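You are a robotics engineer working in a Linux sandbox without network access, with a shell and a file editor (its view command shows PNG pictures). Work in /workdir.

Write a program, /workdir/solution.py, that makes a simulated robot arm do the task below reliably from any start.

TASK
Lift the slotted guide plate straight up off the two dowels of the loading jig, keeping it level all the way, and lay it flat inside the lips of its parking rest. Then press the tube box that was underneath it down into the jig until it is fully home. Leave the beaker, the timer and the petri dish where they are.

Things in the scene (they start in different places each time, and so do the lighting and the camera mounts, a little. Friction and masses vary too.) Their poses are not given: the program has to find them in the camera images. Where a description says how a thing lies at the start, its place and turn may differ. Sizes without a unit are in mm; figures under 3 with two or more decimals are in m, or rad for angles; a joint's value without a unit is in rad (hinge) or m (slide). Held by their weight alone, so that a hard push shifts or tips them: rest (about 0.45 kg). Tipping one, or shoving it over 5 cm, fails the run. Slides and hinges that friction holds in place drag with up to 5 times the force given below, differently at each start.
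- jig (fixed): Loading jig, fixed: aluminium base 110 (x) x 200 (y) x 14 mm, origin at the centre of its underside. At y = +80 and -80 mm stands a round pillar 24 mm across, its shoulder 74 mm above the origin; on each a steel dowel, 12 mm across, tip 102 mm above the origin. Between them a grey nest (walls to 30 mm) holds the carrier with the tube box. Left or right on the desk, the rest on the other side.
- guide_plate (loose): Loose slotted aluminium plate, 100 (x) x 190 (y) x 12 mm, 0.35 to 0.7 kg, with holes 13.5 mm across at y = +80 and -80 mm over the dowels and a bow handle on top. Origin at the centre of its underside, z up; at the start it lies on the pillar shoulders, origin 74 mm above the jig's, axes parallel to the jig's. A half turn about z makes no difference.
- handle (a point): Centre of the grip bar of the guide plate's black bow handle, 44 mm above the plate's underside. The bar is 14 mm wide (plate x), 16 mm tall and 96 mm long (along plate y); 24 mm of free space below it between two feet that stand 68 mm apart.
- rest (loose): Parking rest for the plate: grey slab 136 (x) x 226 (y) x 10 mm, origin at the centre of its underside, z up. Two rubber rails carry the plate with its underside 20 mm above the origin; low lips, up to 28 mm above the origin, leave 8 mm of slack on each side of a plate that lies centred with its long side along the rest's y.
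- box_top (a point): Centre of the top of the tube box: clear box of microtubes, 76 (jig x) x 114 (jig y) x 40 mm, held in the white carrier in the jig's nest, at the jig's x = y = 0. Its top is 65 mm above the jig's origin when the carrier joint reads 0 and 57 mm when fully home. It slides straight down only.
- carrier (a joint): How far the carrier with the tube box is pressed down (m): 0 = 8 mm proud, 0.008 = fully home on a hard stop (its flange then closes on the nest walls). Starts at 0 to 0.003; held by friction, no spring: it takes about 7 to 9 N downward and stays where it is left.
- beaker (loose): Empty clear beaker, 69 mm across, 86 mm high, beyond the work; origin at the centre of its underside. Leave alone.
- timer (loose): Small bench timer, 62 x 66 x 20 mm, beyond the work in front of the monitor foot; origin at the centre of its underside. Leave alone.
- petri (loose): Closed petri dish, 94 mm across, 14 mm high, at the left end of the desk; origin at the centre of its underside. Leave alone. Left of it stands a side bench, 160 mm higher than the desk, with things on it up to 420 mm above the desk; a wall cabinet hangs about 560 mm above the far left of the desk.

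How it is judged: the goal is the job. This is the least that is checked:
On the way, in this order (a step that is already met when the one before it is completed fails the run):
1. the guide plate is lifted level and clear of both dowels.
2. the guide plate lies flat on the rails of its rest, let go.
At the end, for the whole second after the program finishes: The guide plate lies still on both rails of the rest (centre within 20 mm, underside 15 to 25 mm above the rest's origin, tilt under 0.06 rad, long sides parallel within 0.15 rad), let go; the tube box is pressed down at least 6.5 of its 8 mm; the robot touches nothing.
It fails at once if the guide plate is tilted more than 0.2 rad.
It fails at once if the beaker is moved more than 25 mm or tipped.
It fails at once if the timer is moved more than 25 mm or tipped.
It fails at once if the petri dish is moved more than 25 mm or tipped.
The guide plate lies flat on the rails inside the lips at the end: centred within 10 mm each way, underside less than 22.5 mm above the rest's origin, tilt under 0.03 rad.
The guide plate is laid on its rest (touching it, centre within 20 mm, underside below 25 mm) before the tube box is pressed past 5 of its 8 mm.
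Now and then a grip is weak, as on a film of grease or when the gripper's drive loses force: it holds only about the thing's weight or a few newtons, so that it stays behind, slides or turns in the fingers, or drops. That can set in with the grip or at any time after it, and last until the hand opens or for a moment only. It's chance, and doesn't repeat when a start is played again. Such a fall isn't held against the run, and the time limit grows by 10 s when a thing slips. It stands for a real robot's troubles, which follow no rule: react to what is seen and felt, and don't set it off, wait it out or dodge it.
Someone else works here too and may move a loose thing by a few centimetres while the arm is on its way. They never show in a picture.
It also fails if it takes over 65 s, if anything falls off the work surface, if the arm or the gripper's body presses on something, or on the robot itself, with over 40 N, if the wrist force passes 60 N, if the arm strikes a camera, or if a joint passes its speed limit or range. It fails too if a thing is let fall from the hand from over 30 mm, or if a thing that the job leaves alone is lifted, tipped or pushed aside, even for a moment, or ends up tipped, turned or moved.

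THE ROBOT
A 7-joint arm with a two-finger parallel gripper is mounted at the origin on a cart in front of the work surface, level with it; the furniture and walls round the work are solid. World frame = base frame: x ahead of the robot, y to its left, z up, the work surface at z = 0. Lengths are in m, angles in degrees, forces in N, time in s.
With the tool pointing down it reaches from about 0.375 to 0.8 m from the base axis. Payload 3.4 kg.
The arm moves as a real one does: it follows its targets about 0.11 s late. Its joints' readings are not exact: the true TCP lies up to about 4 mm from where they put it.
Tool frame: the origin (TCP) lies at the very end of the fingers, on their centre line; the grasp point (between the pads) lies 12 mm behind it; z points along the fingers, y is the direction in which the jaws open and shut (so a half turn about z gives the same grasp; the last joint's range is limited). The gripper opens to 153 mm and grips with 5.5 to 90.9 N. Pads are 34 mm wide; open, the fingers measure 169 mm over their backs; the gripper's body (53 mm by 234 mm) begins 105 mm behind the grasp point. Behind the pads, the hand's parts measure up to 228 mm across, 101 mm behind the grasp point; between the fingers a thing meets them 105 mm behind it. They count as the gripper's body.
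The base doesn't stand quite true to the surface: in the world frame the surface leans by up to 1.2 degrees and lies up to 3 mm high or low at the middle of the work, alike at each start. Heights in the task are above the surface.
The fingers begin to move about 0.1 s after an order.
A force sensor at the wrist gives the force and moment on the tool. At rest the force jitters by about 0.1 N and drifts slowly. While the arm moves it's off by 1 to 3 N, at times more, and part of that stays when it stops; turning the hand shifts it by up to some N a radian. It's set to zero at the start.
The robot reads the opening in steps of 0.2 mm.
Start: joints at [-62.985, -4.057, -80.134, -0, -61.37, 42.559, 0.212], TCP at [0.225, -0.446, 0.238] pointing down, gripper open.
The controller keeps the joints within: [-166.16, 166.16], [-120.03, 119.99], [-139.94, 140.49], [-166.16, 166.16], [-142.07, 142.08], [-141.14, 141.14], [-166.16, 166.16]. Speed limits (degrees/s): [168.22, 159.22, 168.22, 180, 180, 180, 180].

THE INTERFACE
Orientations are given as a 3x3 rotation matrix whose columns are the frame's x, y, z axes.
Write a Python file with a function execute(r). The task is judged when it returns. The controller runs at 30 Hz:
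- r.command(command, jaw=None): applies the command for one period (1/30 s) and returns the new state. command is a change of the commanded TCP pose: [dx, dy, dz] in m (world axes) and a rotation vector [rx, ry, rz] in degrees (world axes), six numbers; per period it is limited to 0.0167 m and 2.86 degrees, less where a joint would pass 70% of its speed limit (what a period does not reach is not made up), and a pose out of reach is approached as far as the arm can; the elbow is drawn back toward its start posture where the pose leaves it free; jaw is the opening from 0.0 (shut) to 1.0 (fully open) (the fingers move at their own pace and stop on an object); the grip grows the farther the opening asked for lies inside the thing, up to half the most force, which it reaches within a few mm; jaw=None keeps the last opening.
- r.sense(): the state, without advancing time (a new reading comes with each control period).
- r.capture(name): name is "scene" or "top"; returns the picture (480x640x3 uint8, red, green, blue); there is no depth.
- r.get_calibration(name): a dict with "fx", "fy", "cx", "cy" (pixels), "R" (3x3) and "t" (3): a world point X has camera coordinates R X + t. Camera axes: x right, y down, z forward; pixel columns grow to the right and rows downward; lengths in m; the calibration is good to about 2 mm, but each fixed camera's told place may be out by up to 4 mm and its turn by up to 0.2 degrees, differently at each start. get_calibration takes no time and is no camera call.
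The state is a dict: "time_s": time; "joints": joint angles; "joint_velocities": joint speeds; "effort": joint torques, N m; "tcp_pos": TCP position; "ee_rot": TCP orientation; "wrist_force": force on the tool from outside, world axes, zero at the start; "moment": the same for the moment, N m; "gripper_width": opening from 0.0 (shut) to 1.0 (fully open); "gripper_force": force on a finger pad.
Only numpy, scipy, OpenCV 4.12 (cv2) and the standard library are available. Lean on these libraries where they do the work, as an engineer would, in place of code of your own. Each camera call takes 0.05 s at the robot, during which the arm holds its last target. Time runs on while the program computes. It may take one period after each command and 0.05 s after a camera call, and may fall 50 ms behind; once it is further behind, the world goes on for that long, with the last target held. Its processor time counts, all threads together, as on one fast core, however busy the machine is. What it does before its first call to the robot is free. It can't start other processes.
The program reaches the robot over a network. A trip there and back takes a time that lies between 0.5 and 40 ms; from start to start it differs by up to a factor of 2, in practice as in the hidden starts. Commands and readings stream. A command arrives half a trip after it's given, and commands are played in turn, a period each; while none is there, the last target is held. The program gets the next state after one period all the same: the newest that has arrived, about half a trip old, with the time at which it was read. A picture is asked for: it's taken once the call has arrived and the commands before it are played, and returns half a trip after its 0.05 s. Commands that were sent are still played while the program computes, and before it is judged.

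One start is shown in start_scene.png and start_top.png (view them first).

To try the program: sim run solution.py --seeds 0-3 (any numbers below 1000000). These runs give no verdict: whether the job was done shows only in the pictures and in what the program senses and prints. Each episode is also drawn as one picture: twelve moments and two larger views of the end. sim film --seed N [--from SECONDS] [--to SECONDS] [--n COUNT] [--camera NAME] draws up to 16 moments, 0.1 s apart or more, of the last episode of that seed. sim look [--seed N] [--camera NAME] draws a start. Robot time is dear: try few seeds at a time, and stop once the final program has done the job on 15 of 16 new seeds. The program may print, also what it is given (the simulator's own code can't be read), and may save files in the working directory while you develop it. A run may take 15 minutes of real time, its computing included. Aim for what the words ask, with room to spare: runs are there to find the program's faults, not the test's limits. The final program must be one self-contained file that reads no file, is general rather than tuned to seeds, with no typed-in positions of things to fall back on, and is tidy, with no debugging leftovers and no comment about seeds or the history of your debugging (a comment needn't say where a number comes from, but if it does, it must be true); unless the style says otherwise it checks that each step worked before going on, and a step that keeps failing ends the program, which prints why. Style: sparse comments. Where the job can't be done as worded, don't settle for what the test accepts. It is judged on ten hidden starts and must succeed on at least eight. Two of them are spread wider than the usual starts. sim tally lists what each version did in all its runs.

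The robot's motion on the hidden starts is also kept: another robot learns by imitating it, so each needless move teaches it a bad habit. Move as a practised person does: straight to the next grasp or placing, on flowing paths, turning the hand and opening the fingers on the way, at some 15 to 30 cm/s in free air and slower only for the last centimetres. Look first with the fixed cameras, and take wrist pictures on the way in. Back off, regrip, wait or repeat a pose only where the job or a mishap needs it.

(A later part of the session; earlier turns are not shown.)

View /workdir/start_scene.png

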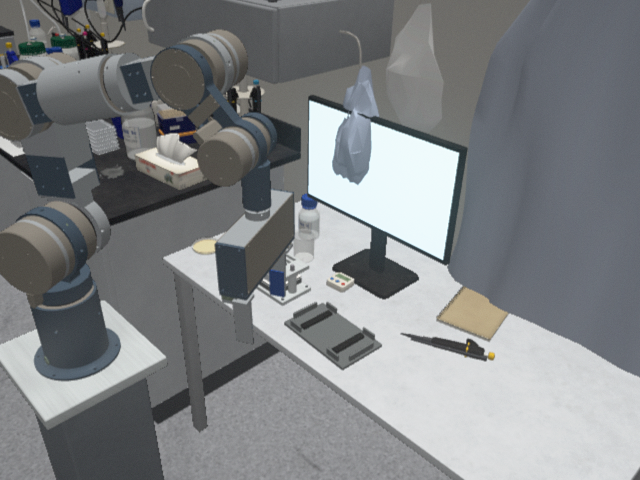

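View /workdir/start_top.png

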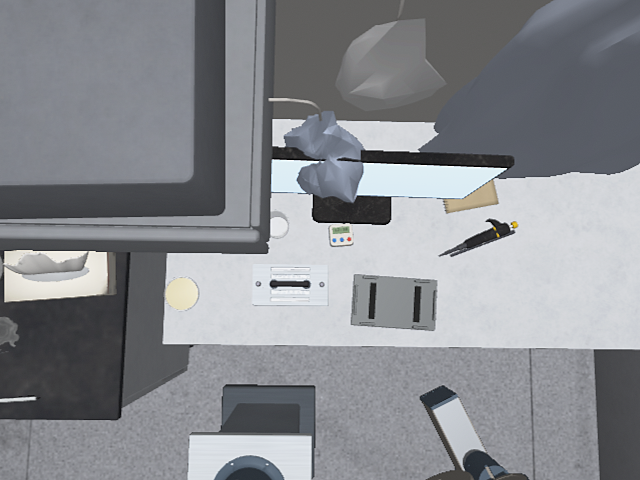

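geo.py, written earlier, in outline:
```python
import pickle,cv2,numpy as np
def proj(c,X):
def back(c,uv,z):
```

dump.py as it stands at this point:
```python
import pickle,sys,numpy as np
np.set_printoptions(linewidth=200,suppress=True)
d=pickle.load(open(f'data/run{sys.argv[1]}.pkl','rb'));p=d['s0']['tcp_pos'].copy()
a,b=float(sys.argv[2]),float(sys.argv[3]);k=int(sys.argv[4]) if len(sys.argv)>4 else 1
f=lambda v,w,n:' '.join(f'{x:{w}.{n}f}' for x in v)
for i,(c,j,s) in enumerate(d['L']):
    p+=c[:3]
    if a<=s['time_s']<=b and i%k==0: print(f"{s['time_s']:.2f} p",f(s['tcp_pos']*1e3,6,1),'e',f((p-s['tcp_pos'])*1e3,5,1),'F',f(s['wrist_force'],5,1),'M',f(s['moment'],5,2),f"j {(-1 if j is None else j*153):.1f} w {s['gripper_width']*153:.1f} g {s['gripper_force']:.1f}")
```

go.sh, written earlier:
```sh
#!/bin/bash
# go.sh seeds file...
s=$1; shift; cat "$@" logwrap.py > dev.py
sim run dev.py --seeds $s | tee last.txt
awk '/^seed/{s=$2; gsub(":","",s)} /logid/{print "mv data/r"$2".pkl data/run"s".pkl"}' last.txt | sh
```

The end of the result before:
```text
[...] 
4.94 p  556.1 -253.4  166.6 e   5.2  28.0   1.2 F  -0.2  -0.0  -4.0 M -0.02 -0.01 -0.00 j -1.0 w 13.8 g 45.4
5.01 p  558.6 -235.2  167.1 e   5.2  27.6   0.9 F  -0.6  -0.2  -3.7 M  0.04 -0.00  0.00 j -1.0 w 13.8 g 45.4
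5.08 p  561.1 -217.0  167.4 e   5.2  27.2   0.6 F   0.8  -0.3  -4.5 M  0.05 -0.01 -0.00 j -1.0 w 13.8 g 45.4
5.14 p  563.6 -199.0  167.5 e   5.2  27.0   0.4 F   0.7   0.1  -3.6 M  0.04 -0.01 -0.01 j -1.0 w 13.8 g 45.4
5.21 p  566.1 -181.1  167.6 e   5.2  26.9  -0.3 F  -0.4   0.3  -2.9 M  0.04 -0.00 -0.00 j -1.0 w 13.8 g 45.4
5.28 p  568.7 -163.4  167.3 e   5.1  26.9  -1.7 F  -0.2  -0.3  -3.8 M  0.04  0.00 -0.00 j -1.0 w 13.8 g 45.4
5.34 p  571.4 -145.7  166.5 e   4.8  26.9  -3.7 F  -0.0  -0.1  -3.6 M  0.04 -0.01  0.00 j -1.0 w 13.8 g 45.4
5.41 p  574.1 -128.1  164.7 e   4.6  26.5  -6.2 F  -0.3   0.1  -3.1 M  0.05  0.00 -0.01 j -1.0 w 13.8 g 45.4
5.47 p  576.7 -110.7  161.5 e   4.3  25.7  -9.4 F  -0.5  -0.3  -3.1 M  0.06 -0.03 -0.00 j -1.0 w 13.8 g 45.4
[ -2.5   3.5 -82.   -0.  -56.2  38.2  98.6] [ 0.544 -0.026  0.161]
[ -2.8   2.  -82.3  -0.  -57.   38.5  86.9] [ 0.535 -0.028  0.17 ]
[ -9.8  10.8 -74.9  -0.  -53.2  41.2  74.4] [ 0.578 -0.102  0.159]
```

```bash
cd /workdir; cat > probe2.py <<'E'

def execute(r):
    arm=Arm(r)
    for p,t in (((.46,-.25,.19),0),((.47,-.05,.19),25),((.33,-.2,.27),0)):
        arm.move([np.array(p)],turn([np.radians(t),0,0])@HAND_DOWN,44*MM)
        for i in range(6): arm.step()
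        arm.look('top');arm.look('scene'); print(arm.state['joints'].round(1),arm.tcp)
E
./go.sh 3 vis.py arm.py probe2.py
cat > kin.py <<'E'
import pickle,numpy as np,cv2
from scipy.spatial.transform import Rotation as Ro
from scipy.optimize import least_squares
AX=np.array([[0,0,1],[0,1,0],[0,-1,0],[0,0,1],[0,-1,0],[0,1,0],[0,0,1.]])
def fk(q,P,s4=1):
    offs=[[0,0,0],[P[0],0,P[1]],[P[2],0,P[3]],[P[4],P[5],0],[P[6],0,P[7]],[P[8],0,P[9]],[P[10],P[11],P[12]]]
    p=np.zeros(3);R=np.eye(3);F=[]
    for i in range(7):
        p=p+R@offs[i];R=R@cv2.Rodrigues(AX[i]*q[i]*(s4 if i==3 else 1))[0];F.append((p,R))
    return F
if __name__=="__main__":
    S=[l[2] for s in(1,3,14) for l in pickle.load(open(f'data/run{s}.pkl','rb'))['L'][::6]]
    for s4 in(1,-1):
        f=least_squares(lambda P:np.concatenate([fk(np.radians(s['joints']),P,s4)[-1][0]-s['tcp_pos'] for s in S]+[1e-5*P[[0,2,4,5,6,8,10,11]]]),np.array([0,.25,0,.4,0,0,0,.4,0,.1,0,0,.3]))
        print(s4,f.x.round(4).tolist(),np.abs(f.fun).max())
    I=pickle.load(open('data/run3.pkl','rb'))['I']
    cv2.imwrite('pics/z.png',np.vstack([np.hstack([I[i][2] for i in k]) for k in((0,2,4),(1,3,5))])[...,::-1])
E
python3 kin.py
```

View /workdir/pics/z.png

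```text
seed 3: ran (6.17 s)
  peaks (forces smoothed over 0.04 s; joint_speed as a share of its limit): {'wrist_N': 1.42, 'joint_speed': 0.37}; upsets: ['rest was moved 25 mm at 2.3 s']
  printed:
    [-28.3  -0.2 -82.1  -0.  -58.5  39.5  61.7] [ 0.45969791 -0.25029418  0.19015394]
    [-29.    0.2 -85.5  22.5 -62.8  42.9  64.9] [ 0.47041259 -0.05005781  0.19078993]
    [-30.9 -22.1 -90.4  -0.1 -71.4  40.2  59.1] [ 0.33015556 -0.20039273  0.27039494]
    logid 303914
seed 3 drawn, picture: /workdir/pics/film_22_3.png
1 run
1 [-0.0, 0.3096, -0.0, 0.3016, 0.0, 0.0085, -0.0, 0.4408, 0.0, 0.1382, -0.0, -0.0104, 0.3762] 1.0379999822189294e-07
-1 [0.0208, 0.3106, -0.001, 0.3066, 0.9439, 0.1472, -0.9343, 0.4359, -0.0084, 0.1298, 0.0174, -0.149, 0.3843] 0.014600858553807439
```

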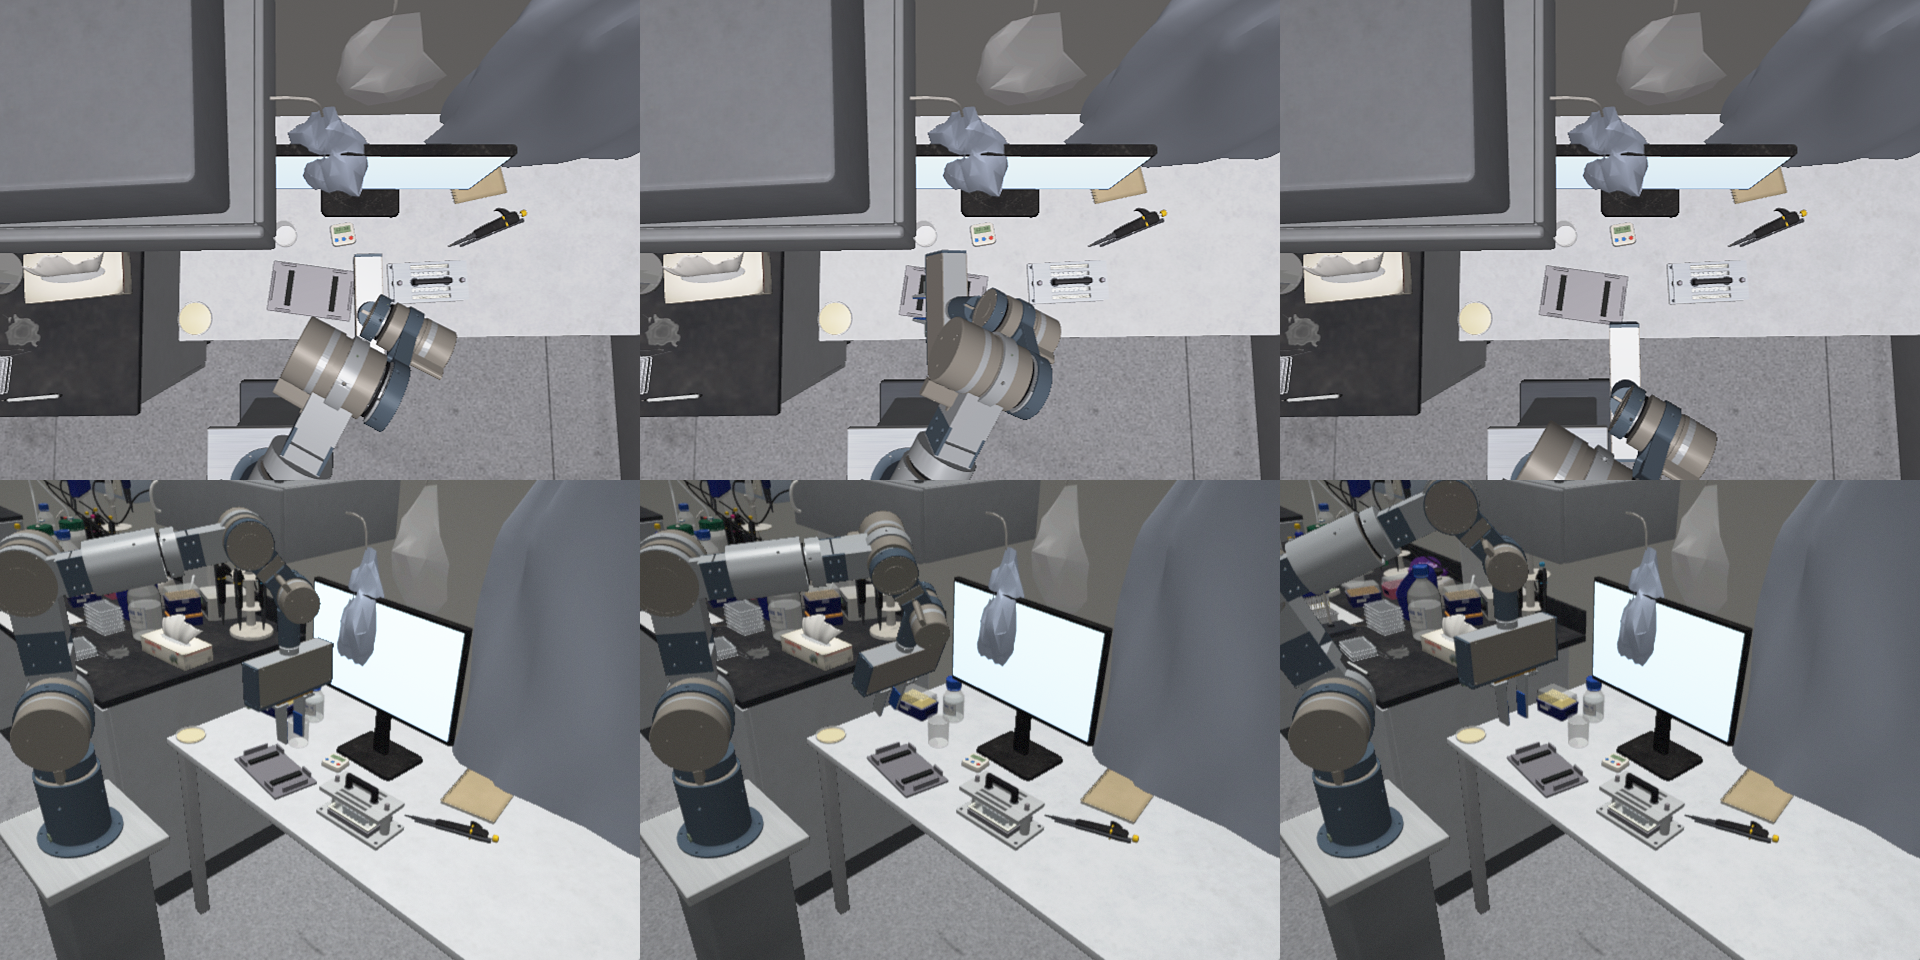

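```bash
cd /workdir; cat > clear.py <<'E'
from kin import *
P=[0,.3096,0,.3016,0,.0085,0,.4408,0,.1382,0,-.0104,.3762]
def proj(c,X):
    p=X@c['R'].T+c['t']; return np.stack([c['fx']*p[...,0]/p[...,2]+c['cx'],c['fy']*p[...,1]/p[...,2]+c['cy']],-1)
def cyl(r,y0,y1):
    a=np.linspace(0,6.28,24);return np.array([(r*np.cos(t),y,r*np.sin(t)) for t in a for y in np.linspace(y0,y1,7)])
def bx(*r): return np.array(np.meshgrid(*[np.linspace(a,b,n) for a,b,n in r])).reshape(3,-1).T
def body(q):
    F=fk(q,P)
    return [X@F[i][1].T+F[i][0] for i,X in((4,cyl(.05,-.085,.085)),(4,bx((-.025,.025,2),(-.075,-.02,3),(0,.138,12))),(5,cyl(.042,-.118,.04)),(6,bx((-.0265,.0265,2),(-.117,.117,6),(-.215,-.117,4))))]
def dist(X,lo): 
    d=lo-X; return np.where((d>0).any(1),np.linalg.norm(d.clip(0),axis=1),d.max(1)).min()
if __name__=="__main__":
    d=pickle.load(open('data/run3.pkl','rb'));c=d['c']
    for n,a,b in(('cab',(276,249),(283,83)),('bag',(335,180),(357,165)),('mon',(517,150),(469,149))):
        f=least_squares(lambda X:np.r_[proj(c['top'],X)-a,proj(c['scene'],X)-b],[.5,0,.4]);print(n,f.x.round(3),f.fun.round(1))
        if n=='cab':lo=f.x
    out=[]
    for n,t,im in d['I'][:4]:
        s=min(d['L'],key=lambda l:abs(l[2]['time_s']-t))[2];im=cv2.resize(im,None,fx=2,fy=2)
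        for X,col in zip(body(np.radians(s['joints'])),((255,0,0),(0,255,0),(255,255,0),(255,0,255))):
            for u in proj(c[n],X): cv2.circle(im,tuple((u*2+.5).astype(int)),1,col,-1)
        out.append(im[440:960,400:1000] if n=='top' else im[:520,300:900])
    cv2.imwrite('pics/z.png',np.vstack([np.hstack(out[::2]),np.hstack(out[1::2])])[...,::-1])
    for s in(0,7,14):
        st=pickle.load(open(f'data/run{s}.pkl','rb'))['L'][-1][2]
        print(s,[round(dist(X,lo),3) for X in body(np.radians(st['joints']))])
    from geo import back,D
    for d in D:
        g=d['top'].mean(2); u=np.arange(205,225); v=np.argmax(np.diff(g[236:290,240:250].mean(1)))+236.5
        print(back(d['top_c'],np.array([[245,v]]),lo[2])[0,0].round(3),end=' ')
E
python3 clear.py; python3 dump.py 3 2.0 2.5 3
```

View /workdir/pics/z.png

```text
cab [ 0.575 -0.093  0.569] [ 0.5 -0.6 -1.1  0. ]
bag [ 0.742 -0.195  0.341] [ 0.9 -1.  -1.6  0.2]
mon [ 0.758 -0.528  0.477] [-1.1  1.1  1.9 -0.6]
0 [np.float64(0.064), np.float64(0.021), np.float64(0.005), np.float64(0.193)]
7 [np.float64(0.072), np.float64(0.022), np.float64(0.005), np.float64(0.184)]
14 [np.float64(0.021), np.float64(0.018), np.float64(-0.009), np.float64(0.195)]
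0.578 0.571 0.577 0.574 0.571 0.574 0.573 0.571 0.574 0.577 0.575 0.57 0.573 0.578 0.572 0.575 2.06 p  459.7 -246.0  190.5 e   1.0   9.9  -0.5 F  -0.5  -0.4  -0.1 M -0.06  0.01  0.00 j 44.0 w 44.1 g 0.0
2.16 p  460.8 -235.5  190.8 e   0.8  16.6  -0.8 F  -0.3  -0.6  -0.1 M -0.13  0.00 -0.00 j 44.0 w 44.1 g 0.0
2.26 p  462.1 -219.9  191.2 e   0.6  25.2  -1.2 F   0.8  -0.9  -0.3 M -0.27  0.01  0.00 j 44.0 w 44.1 g 0.0
2.36 p  463.7 -197.8  191.2 e   0.4  29.9  -1.2 F   0.3  -0.4  -0.3 M -0.36  0.00 -0.00 j 44.0 w 44.1 g 0.0
2.46 p  465.2 -171.8  191.1 e   0.3  30.7  -1.1 F  -0.5  -0.5   0.9 M -0.42  0.02 -0.01 j 44.0 w 44.1 g 0.0
```

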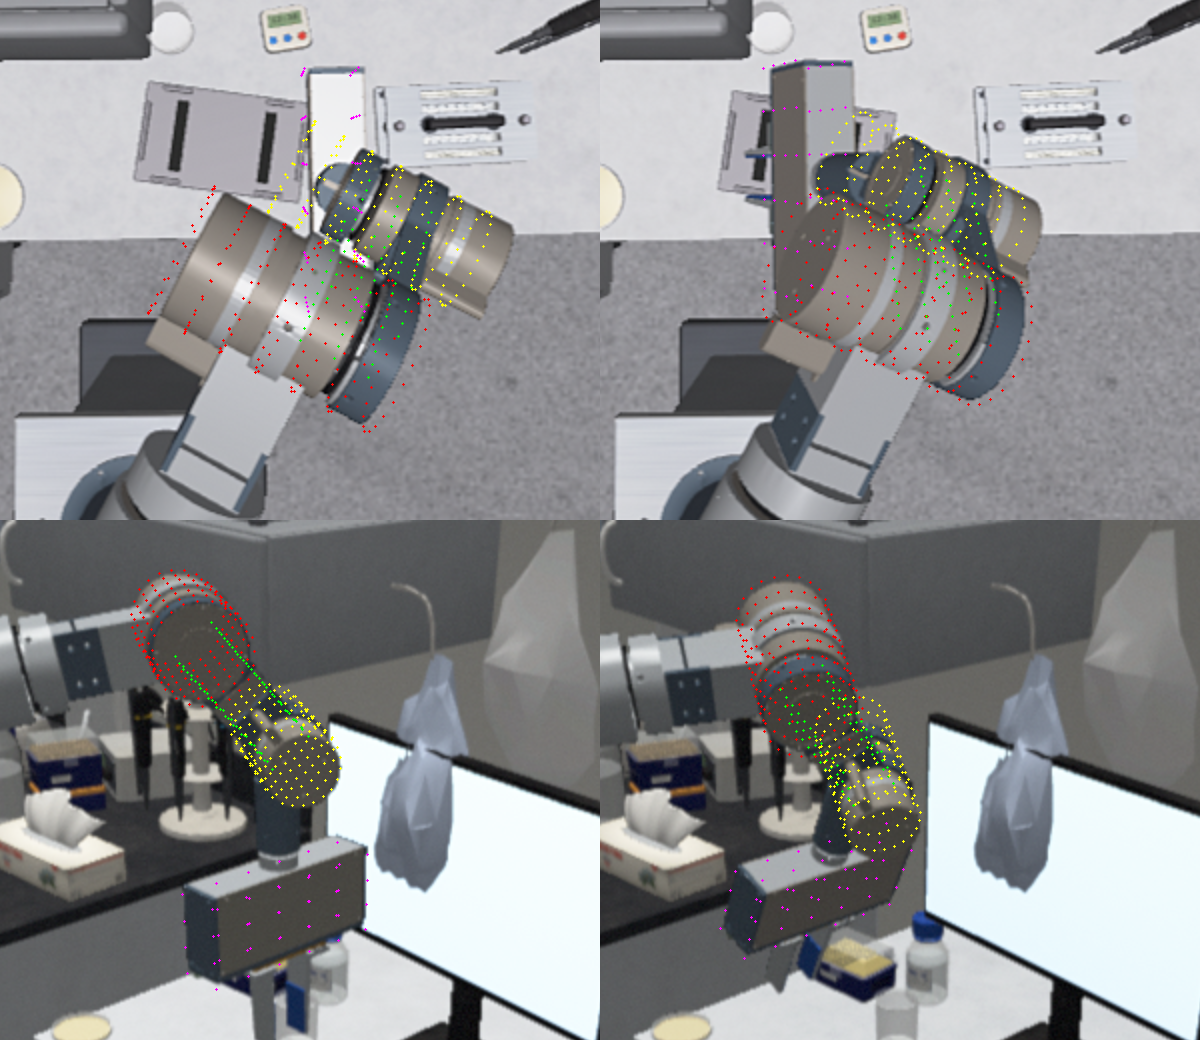

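```bash
cd /workdir; cat > clear2.py <<'E'
from clear import *
lo=np.array([.565,-.103,.559])
def body(q):
    F=fk(q,P); A=cyl(.05,-.08,-.05); B=cyl(.042,-.118,-.02)+[0,0,.138]
    return np.vstack([X@F[i][1].T+F[i][0] for i,X in((4,cyl(.05,-.085,.08)),(4,np.vstack([A*u+B*(1-u) for u in np.linspace(0,1,12)])),(5,cyl(.042,-.03,.02)),(6,bx((-.0265,.0265,2),(-.117,.117,6),(-.215,-.117,4))))])
q0=np.radians([-62.985, -4.057, -80.134, -0, -61.37, 42.559, 0.212])
HD=np.array([[0.0, 1, 0], [1, 0, 0], [0, 0, -1]])
R0=pickle.load(open('data/run3.pkl','rb'))['s0']['ee_rot']; C=fk(q0,P)[-1][1].T@R0
def ik(p,R):
    def f(q):
        a,b=fk(q,P)[-1]; return np.r_[100*(a-p),30*cv2.Rodrigues(b@C@R.T)[0].ravel(),.1*(q-q0)]
    return least_squares(f,np.radians([-20,0,-80,0,-60,40,70])).x
if __name__=="__main__":
    print(np.degrees(ik([.47,-.05,.19],Ro.from_euler('x',25,degrees=True).as_matrix()@HD)).round(1),np.degrees(ik([.578,-.102,.159],HD)).round(1))
    for s in(0,7,14,1):
        print(s,min(dist(body(np.radians(l[2]['joints'])),lo) for l in pickle.load(open(f'data/run{s}.pkl','rb'))['L']).round(3))
    for y in(.04,0,-.06,-.12,-.18):
        for x in(.48,.51,.54,.57,.60,.63):
            print(y,x,[int(1e3*dist(body(ik([x,y,.17],Ro.from_euler('x',t,degrees=True).as_matrix()@HD)),lo)) for t in(0,5,10,15,20,25,30)])
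E
python3 clear2.py; python3 dump.py 1 7.2 8.2 1;python3 dump.py 1 10.2 13 2
```

```text
[-29.1   0.4 -85.3  22.5 -63.3  42.5  64.9] [ -9.8  10.8 -74.9  -0.  -53.1  41.2  80.2]
0 -0.007
7 -0.006
14 -0.02
1 0.019
0.04 0.48 [34, 43, 42, 41, 42, 47, 69]
0.04 0.51 [6, 14, 13, 12, 16, 23, 54]
0.04 0.54 [-12, -7, -9, -6, -4, 9, 37]
0.04 0.57 [-30, -25, -20, -19, -13, 4, 12]
0.04 0.6 [-43, -37, -36, -22, -13, -9, -5]
0.04 0.63 [-59, -55, -45, -24, -29, -33, -17]
0 0.48 [43, 41, 40, 40, 43, 68, 96]
0 0.51 [14, 12, 12, 11, 21, 55, 73]
0 0.54 [-8, -9, -11, -5, 15, 38, 51]
0 0.57 [-25, -24, -22, -19, 8, 13, 32]
0 0.6 [-40, -37, -27, -22, -8, -5, 16]
0 0.63 [-56, -47, -27, -28, -32, -16, 3]
-0.06 0.48 [40, 38, 38, 56, 87, 104, 125]
-0.06 0.51 [12, 10, 11, 43, 65, 83, 106]
-0.06 0.54 [-10, -12, 4, 38, 42, 64, 89]
-0.06 0.57 [-23, -24, -1, 14, 21, 46, 73]
-0.06 0.6 [-30, -30, -7, -9, 6, 32, 60]
-0.06 0.63 [-33, -30, -30, -25, -5, 22, 50]
-0.12 0.48 [37, 50, 79, 94, 114, 137, 161]
-0.12 0.51 [10, 34, 60, 71, 94, 119, 145]
-0.12 0.54 [-5, 27, 36, 51, 77, 103, 130]
-0.12 0.57 [-12, 14, 11, 33, 62, 89, 117]
-0.12 0.6 [-16, -9, -6, 20, 48, 77, 106]
-0.12 0.63 [-31, -34, -15, 8, 38, 67, 97]
-0.18 0.48 [72, 84, 100, 124, 150, 175, 200]
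-0.18 0.51 [59, 60, 80, 107, 133, 159, 185]
-0.18 0.54 [35, 37, 63, 91, 118, 145, 172]
-0.18 0.57 [10, 18, 48, 77, 105, 133, 161]
-0.18 0.6 [-13, 6, 36, 65, 94, 122, 151]
-0.18 0.63 [-27, 0, 25, 55, 84, 114, 143]
7.22 p  477.6  -30.3   58.5 e   0.1   0.2  -3.4 F  -0.4   0.1  -6.1 M  0.07  0.01  0.01 j -1.0 w 13.8 g 45.4
7.25 p  477.5  -30.2   57.3 e   0.2   0.2  -3.1 F  -0.6  -0.1  -6.2 M  0.06  0.02  0.01 j -1.0 w 13.8 g 45.4
7.28 p  477.5  -30.2   56.2 e   0.2   0.2  -2.9 F  -0.4  -0.3  -6.1 M  0.07  0.01  0.00 j -1.0 w 13.8 g 45.4
7.32 p  477.5  -30.2   55.2 e   0.2   0.1  -2.7 F  -0.6  -0.2  -5.9 M  0.07  0.03  0.01 j -1.0 w 13.8 g 45.4
7.35 p  477.5  -30.2   54.3 e   0.2   0.1  -2.5 F  -0.8  -0.2  -5.9 M  0.07  0.01  0.01 j -1.0 w 13.8 g 45.4
7.38 p  477.5  -30.2   53.5 e   0.1   0.1  -2.4 F  -0.6  -0.2  -5.8 M  0.07  0.01  0.01 j -1.0 w 13.8 g 45.4
7.42 p  477.6  -30.2   52.8 e   0.1   0.1  -2.3 F  -0.5  -0.1  -6.0 M  0.07  0.01  0.01 j -1.0 w 13.8 g 45.4
7.45 p  477.7  -30.2   52.1 e   0.0   0.1  -2.2 F  -0.4   0.1  -5.8 M  0.07  0.01  0.01 j -1.0 w 13.8 g 45.4
7.48 p  477.7  -30.2   51.4 e  -0.0   0.1  -2.1 F  -0.5   0.0  -5.8 M  0.07  0.00  0.01 j -1.0 w 13.8 g 45.4
7.52 p  477.7  -30.2   50.8 e  -0.1   0.1  -2.0 F  -0.6   0.0  -5.7 M  0.07  0.01  0.01 j -1.0 w 13.8 g 45.4
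7.55 p  477.9  -30.2   50.3 e  -0.3   0.1  -2.0 F   0.6  -1.8   2.4 M -0.17  0.08  0.02 j -1.0 w 13.8 g 45.4
7.58 p  478.0  -30.2   50.3 e  -0.3   0.2  -2.0 F  -4.6  -0.2  26.0 M  0.16  1.30 -0.01 j -1.0 w 13.8 g 45.4
7.62 p  478.0  -30.2   50.3 e  -0.3   0.2  -2.0 F  -5.3  -0.1  18.8 M  0.16  1.42  0.01 j -1.0 w 13.8 g 45.4
7.65 p  478.0  -30.2   50.3 e  -0.3   0.2  -2.0 F  -5.3  -0.2  18.0 M  0.14  1.45 -0.00 j -1.0 w 13.8 g 45.4
7.68 p  478.0  -30.2   50.3 e  -0.3   0.2  -2.0 F  -5.7  -0.3  18.3 M  0.15  1.55 -0.00 j 44.0 w 13.8 g 45.4
7.72 p  478.0  -30.2   50.3 e  -0.3   0.2  -2.0 F  -5.9  -0.2  18.5 M  0.15  1.60  0.01 j 44.0 w 13.8 g 45.4
7.75 p  478.0  -30.2   50.3 e  -0.3   0.2  -2.0 F  -5.9  -0.3  18.2 M  0.16  1.60 -0.00 j 44.0 w 13.8 g 45.4
7.78 p  478.2  -30.2   50.1 e  -0.5   0.2  -1.8 F  -2.6   0.1  -0.6 M  0.06  0.23  0.01 j 44.0 w 15.4 g 0.0
7.82 p  479.0  -30.3   50.0 e  -1.3   0.2  -1.7 F  -0.2  -0.0   0.6 M  0.01 -0.05  0.00 j 44.0 w 19.9 g 0.0
7.85 p  479.2  -30.3   49.8 e  -1.5   0.2  -1.5 F  -0.1   0.0   0.4 M  0.00 -0.05  0.00 j 44.0 w 25.9 g 0.0
7.88 p  479.0  -30.3   49.5 e  -1.3   0.2  -1.2 F  -0.4  -0.1  -0.1 M  0.01  0.01  0.01 j 44.0 w 32.6 g 0.0
7.92 p  478.8  -30.3   49.3 e  -1.1   0.2  -0.2 F  -0.7  -0.2  -0.0 M  0.01  0.02  0.00 j -1.0 w 38.3 g 0.0
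7.95 p  478.6  -30.2   49.1 e  -0.9   0.2   0.8 F  -0.4  -0.2  -0.1 M  0.01  0.02  0.00 j -1.0 w 41.2 g 0.0
7.98 p  478.5  -30.2   49.1 e  -0.8   0.1   2.7 F  -0.4  -0.3   0.1 M  0.02  0.02  0.01 j -1.0 w 42.6 g 0.0
8.02 p  478.4  -30.2   49.1 e  -0.7   0.0   5.3 F   0.0  -0.1  -0.3 M  0.01 -0.03  0.00 j -1.0 w 43.3 g 0.0
8.05 p  477.8  -30.2   49.5 e  -0.1  -0.2   8.3 F  -0.3   0.1  -0.9 M  0.00 -0.03  0.01 j -1.0 w 43.6 g 0.0
8.08 p  476.9  -30.1   50.6 e   0.9  -0.7  11.5 F  -0.6   0.0  -1.0 M  0.01  0.01  0.00 j -1.0 w 43.8 g 0.0
8.12 p  476.1  -30.1   52.5 e   2.0  -1.5  14.5 F  -0.6   0.1  -1.2 M  0.01  0.03  0.01 j -1.0 w 43.9 g 0.0
8.15 p  475.6  -30.1   55.4 e   2.8  -2.6  17.1 F  -0.5  -0.1  -1.3 M  0.03  0.04  0.00 j -1.0 w 43.9 g 0.0
8.18 p  475.5  -30.4   59.4 e   3.3  -4.1  19.4 F  -0.8   0.3  -1.6 M  0.05  0.04  0.00 j -1.0 w 43.9 g 0.0
10.23 p  563.9 -361.9   78.4 e  -0.7   0.3  -3.5 F   0.0  -0.2   0.6 M -0.00 -0.00  0.01 j -1.0 w 25.1 g 0.0
10.30 p  564.3 -362.2   78.1 e  -1.2   0.6  -4.3 F   0.2  -0.2   0.3 M  0.00 -0.00  0.00 j -1.0 w 14.2 g 0.0
10.37 p  564.4 -362.2   77.0 e  -1.3   0.6  -4.3 F   0.0  -0.2   0.3 M  0.01 -0.00 -0.00 j -1.0 w 11.0 g 0.0
10.43 p  564.1 -362.0   75.3 e  -1.0   0.4  -3.6 F  -0.1  -0.0   0.5 M  0.01  0.00  0.00 j -1.0 w 10.2 g 0.0
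10.50 p  563.7 -361.8   73.4 e  -0.5   0.2  -2.8 F   0.1   0.1   0.0 M  0.01  0.00  0.00 j -1.0 w 10.0 g 0.0
10.57 p  563.4 -361.5   71.7 e  -0.2  -0.1  -2.2 F  -0.2   0.1  -0.3 M -0.00  0.01 -0.00 j -1.0 w 10.0 g 0.0
10.63 p  563.2 -361.5   70.3 e  -0.1  -0.1  -1.9 F  -0.0  -0.0  -0.3 M  0.01  0.01  0.00 j -1.0 w 10.0 g 0.0
10.70 p  563.2 -361.5   69.2 e  -0.1  -0.1  -1.8 F  -0.2  -0.1   0.1 M  0.00 -0.00 -0.00 j -1.0 w 10.0 g 0.0
10.77 p  563.3 -361.5   68.2 e  -0.1  -0.1  -1.9 F  -0.2  -0.0   0.0 M  0.01 -0.00 -0.01 j -1.0 w 10.0 g 0.0
10.83 p  563.4 -361.6   67.2 e  -0.2  -0.0  -2.0 F  -0.2   0.2   0.2 M  0.01  0.01  0.00 j -1.0 w 10.0 g 0.0
10.90 p  563.4 -361.6   66.2 e  -0.2  -0.0  -2.0 F   0.1   0.1   0.3 M  0.01 -0.00 -0.00 j -1.0 w 10.0 g 0.0
10.97 p  563.3 -361.5   65.1 e  -0.2  -0.1  -1.9 F  -0.1   0.1   0.3 M  0.01  0.00  0.00 j -1.0 w 10.0 g 0.0
11.03 p  563.3 -361.5   64.0 e  -0.1  -0.1  -1.9 F  -0.1   0.0   0.2 M  0.01  0.00  0.00 j -1.0 w 10.0 g 0.0
11.10 p  563.3 -361.6   62.9 e  -0.1  -0.0  -1.9 F  -0.2   0.0   0.2 M  0.01  0.00 -0.00 j -1.0 w 10.0 g 0.0
11.17 p  563.2 -361.6   61.8 e  -0.1   0.0  -1.8 F  -0.0  -0.1   0.1 M  0.00  0.00 -0.00 j -1.0 w 10.0 g 0.0
11.23 p  563.2 -361.7   60.7 e  -0.0   0.1  -1.8 F  -0.2  -0.1   0.2 M  0.01 -0.00 -0.00 j -1.0 w 10.0 g 0.0
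11.30 p  563.2 -361.7   59.6 e  -0.0   0.1  -1.8 F  -0.2  -0.0   0.1 M  0.01  0.00  0.00 j -1.0 w 10.0 g 0.0
11.37 p  563.2 -361.7   58.6 e  -0.0   0.1  -1.8 F   0.1   0.0   0.2 M  0.01 -0.00 -0.00 j -1.0 w 10.0 g 0.0
11.43 p  563.2 -361.7   57.8 e  -0.0   0.1  -2.2 F  -1.5   0.7   7.7 M  0.33  0.26  0.02 j -1.0 w 10.0 g 4.0
11.50 p  563.2 -361.7   57.3 e  -0.1   0.1  -2.7 F  -1.9   1.2   8.4 M  0.47  0.42  0.03 j -1.0 w 10.0 g 4.1
11.57 p  563.2 -361.7   56.6 e  -0.1   0.1  -3.0 F  -2.2   1.5   8.5 M  0.52  0.46  0.04 j -1.0 w 10.0 g 4.2
11.63 p  563.2 -361.7   55.6 e  -0.1   0.1  -3.1 F  -2.3   1.5   8.8 M  0.53  0.46  0.04 j -1.0 w 10.0 g 4.3
11.70 p  563.2 -361.6   54.4 e  -0.0   0.0  -3.0 F  -2.2   1.5   8.6 M  0.54  0.44  0.04 j -1.0 w 10.0 g 4.3
11.77 p  563.2 -361.6   53.3 e  -0.0   0.0  -3.0 F  -2.0   1.7   8.7 M  0.55  0.41  0.04 j -1.0 w 10.0 g 4.3
11.83 p  563.2 -361.6   52.9 e  -0.1   0.0  -3.4 F  -6.1   4.1  29.6 M  1.43  1.39  0.08 j -1.0 w 10.0 g 14.7
11.90 p  563.2 -361.6   52.9 e  -0.1   0.0  -4.0 F  -6.2   4.2  29.5 M  1.41  1.40  0.07 j -1.0 w 10.0 g 14.7
11.97 p  563.3 -361.6   52.9 e  -0.1   0.0  -4.5 F  -6.6   4.3  29.9 M  1.49  1.51  0.08 j -1.0 w 10.0 g 14.9
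12.03 p  563.3 -361.6   52.9 e  -0.1   0.0  -5.0 F  -7.5   5.1  34.3 M  1.72  1.76  0.09 j -1.0 w 10.0 g 17.1
12.10 p  563.3 -361.6   52.8 e  -0.1   0.0  -5.3 F  -8.4   5.7  37.6 M  1.90  1.97  0.09 j -1.0 w 10.0 g 18.8
12.17 p  563.3 -361.6   52.8 e  -0.1   0.0  -5.6 F  -9.2   6.2  40.2 M  2.05  2.14  0.09 j -1.0 w 10.0 g 20.0
12.23 p  563.3 -361.6   52.8 e  -0.1   0.0  -5.8 F  -9.8   6.6  42.4 M  2.17  2.29  0.10 j -1.0 w 10.0 g 21.1
12.30 p  563.3 -361.6   52.8 e  -0.1   0.0  -6.0 F -10.2   7.1  44.2 M  2.27  2.42  0.10 j -1.0 w 10.0 g 22.0
12.37 p  563.3 -361.6   52.8 e  -0.1   0.0  -6.1 F -10.7   7.3  45.5 M  2.35  2.52  0.10 j -1.0 w 10.0 g 22.7
12.43 p  563.3 -361.6   52.8 e  -0.1   0.0  -5.8 F -11.0   7.4  46.7 M  2.42  2.60  0.11 j -1.0 w 10.0 g 23.2
12.50 p  563.3 -361.6   52.8 e  -0.1   0.0  -2.8 F -11.0   7.6  46.5 M  2.43  2.60  0.11 j -1.0 w 10.0 g 23.2
12.57 p  563.3 -361.6   52.9 e  -0.1   0.0   3.0 F  -6.8   4.5  25.4 M  1.46  1.56  0.08 j -1.0 w 10.0 g 12.7
12.63 p  563.3 -361.7   53.6 e  -0.1   0.1  11.1 F  -0.5   0.1  -0.6 M  0.02  0.03 -0.01 j -1.0 w 10.0 g 0.0
12.70 p  562.3 -361.0   57.1 e   0.9  -0.6  19.6 F  -0.2  -0.2  -1.0 M -0.01 -0.01  0.00 j -1.0 w 10.0 g 0.0
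12.77 p  560.9 -360.1   65.6 e   2.3  -1.5  22.9 F  -1.2  -0.2  -1.2 M  0.04  0.06  0.00 j -1.0 w 10.0 g 0.0
12.83 p  561.8 -360.7   78.6 e   1.4  -0.9  18.7 F  -0.2   0.2  -0.2 M  0.02  0.04 -0.01 j -1.0 w 10.0 g 0.0
12.90 p  564.2 -362.2   92.6 e  -1.0   0.6  10.7 F   1.1   0.1   1.2 M -0.01 -0.00 -0.00 j -1.0 w 10.0 g 0.0
12.97 p  566.0 -363.4  103.3 e  -2.9   1.8   2.9 F   0.3  -0.1   2.2 M -0.02 -0.02  0.00 j -1.0 w 10.0 g 0.0
```

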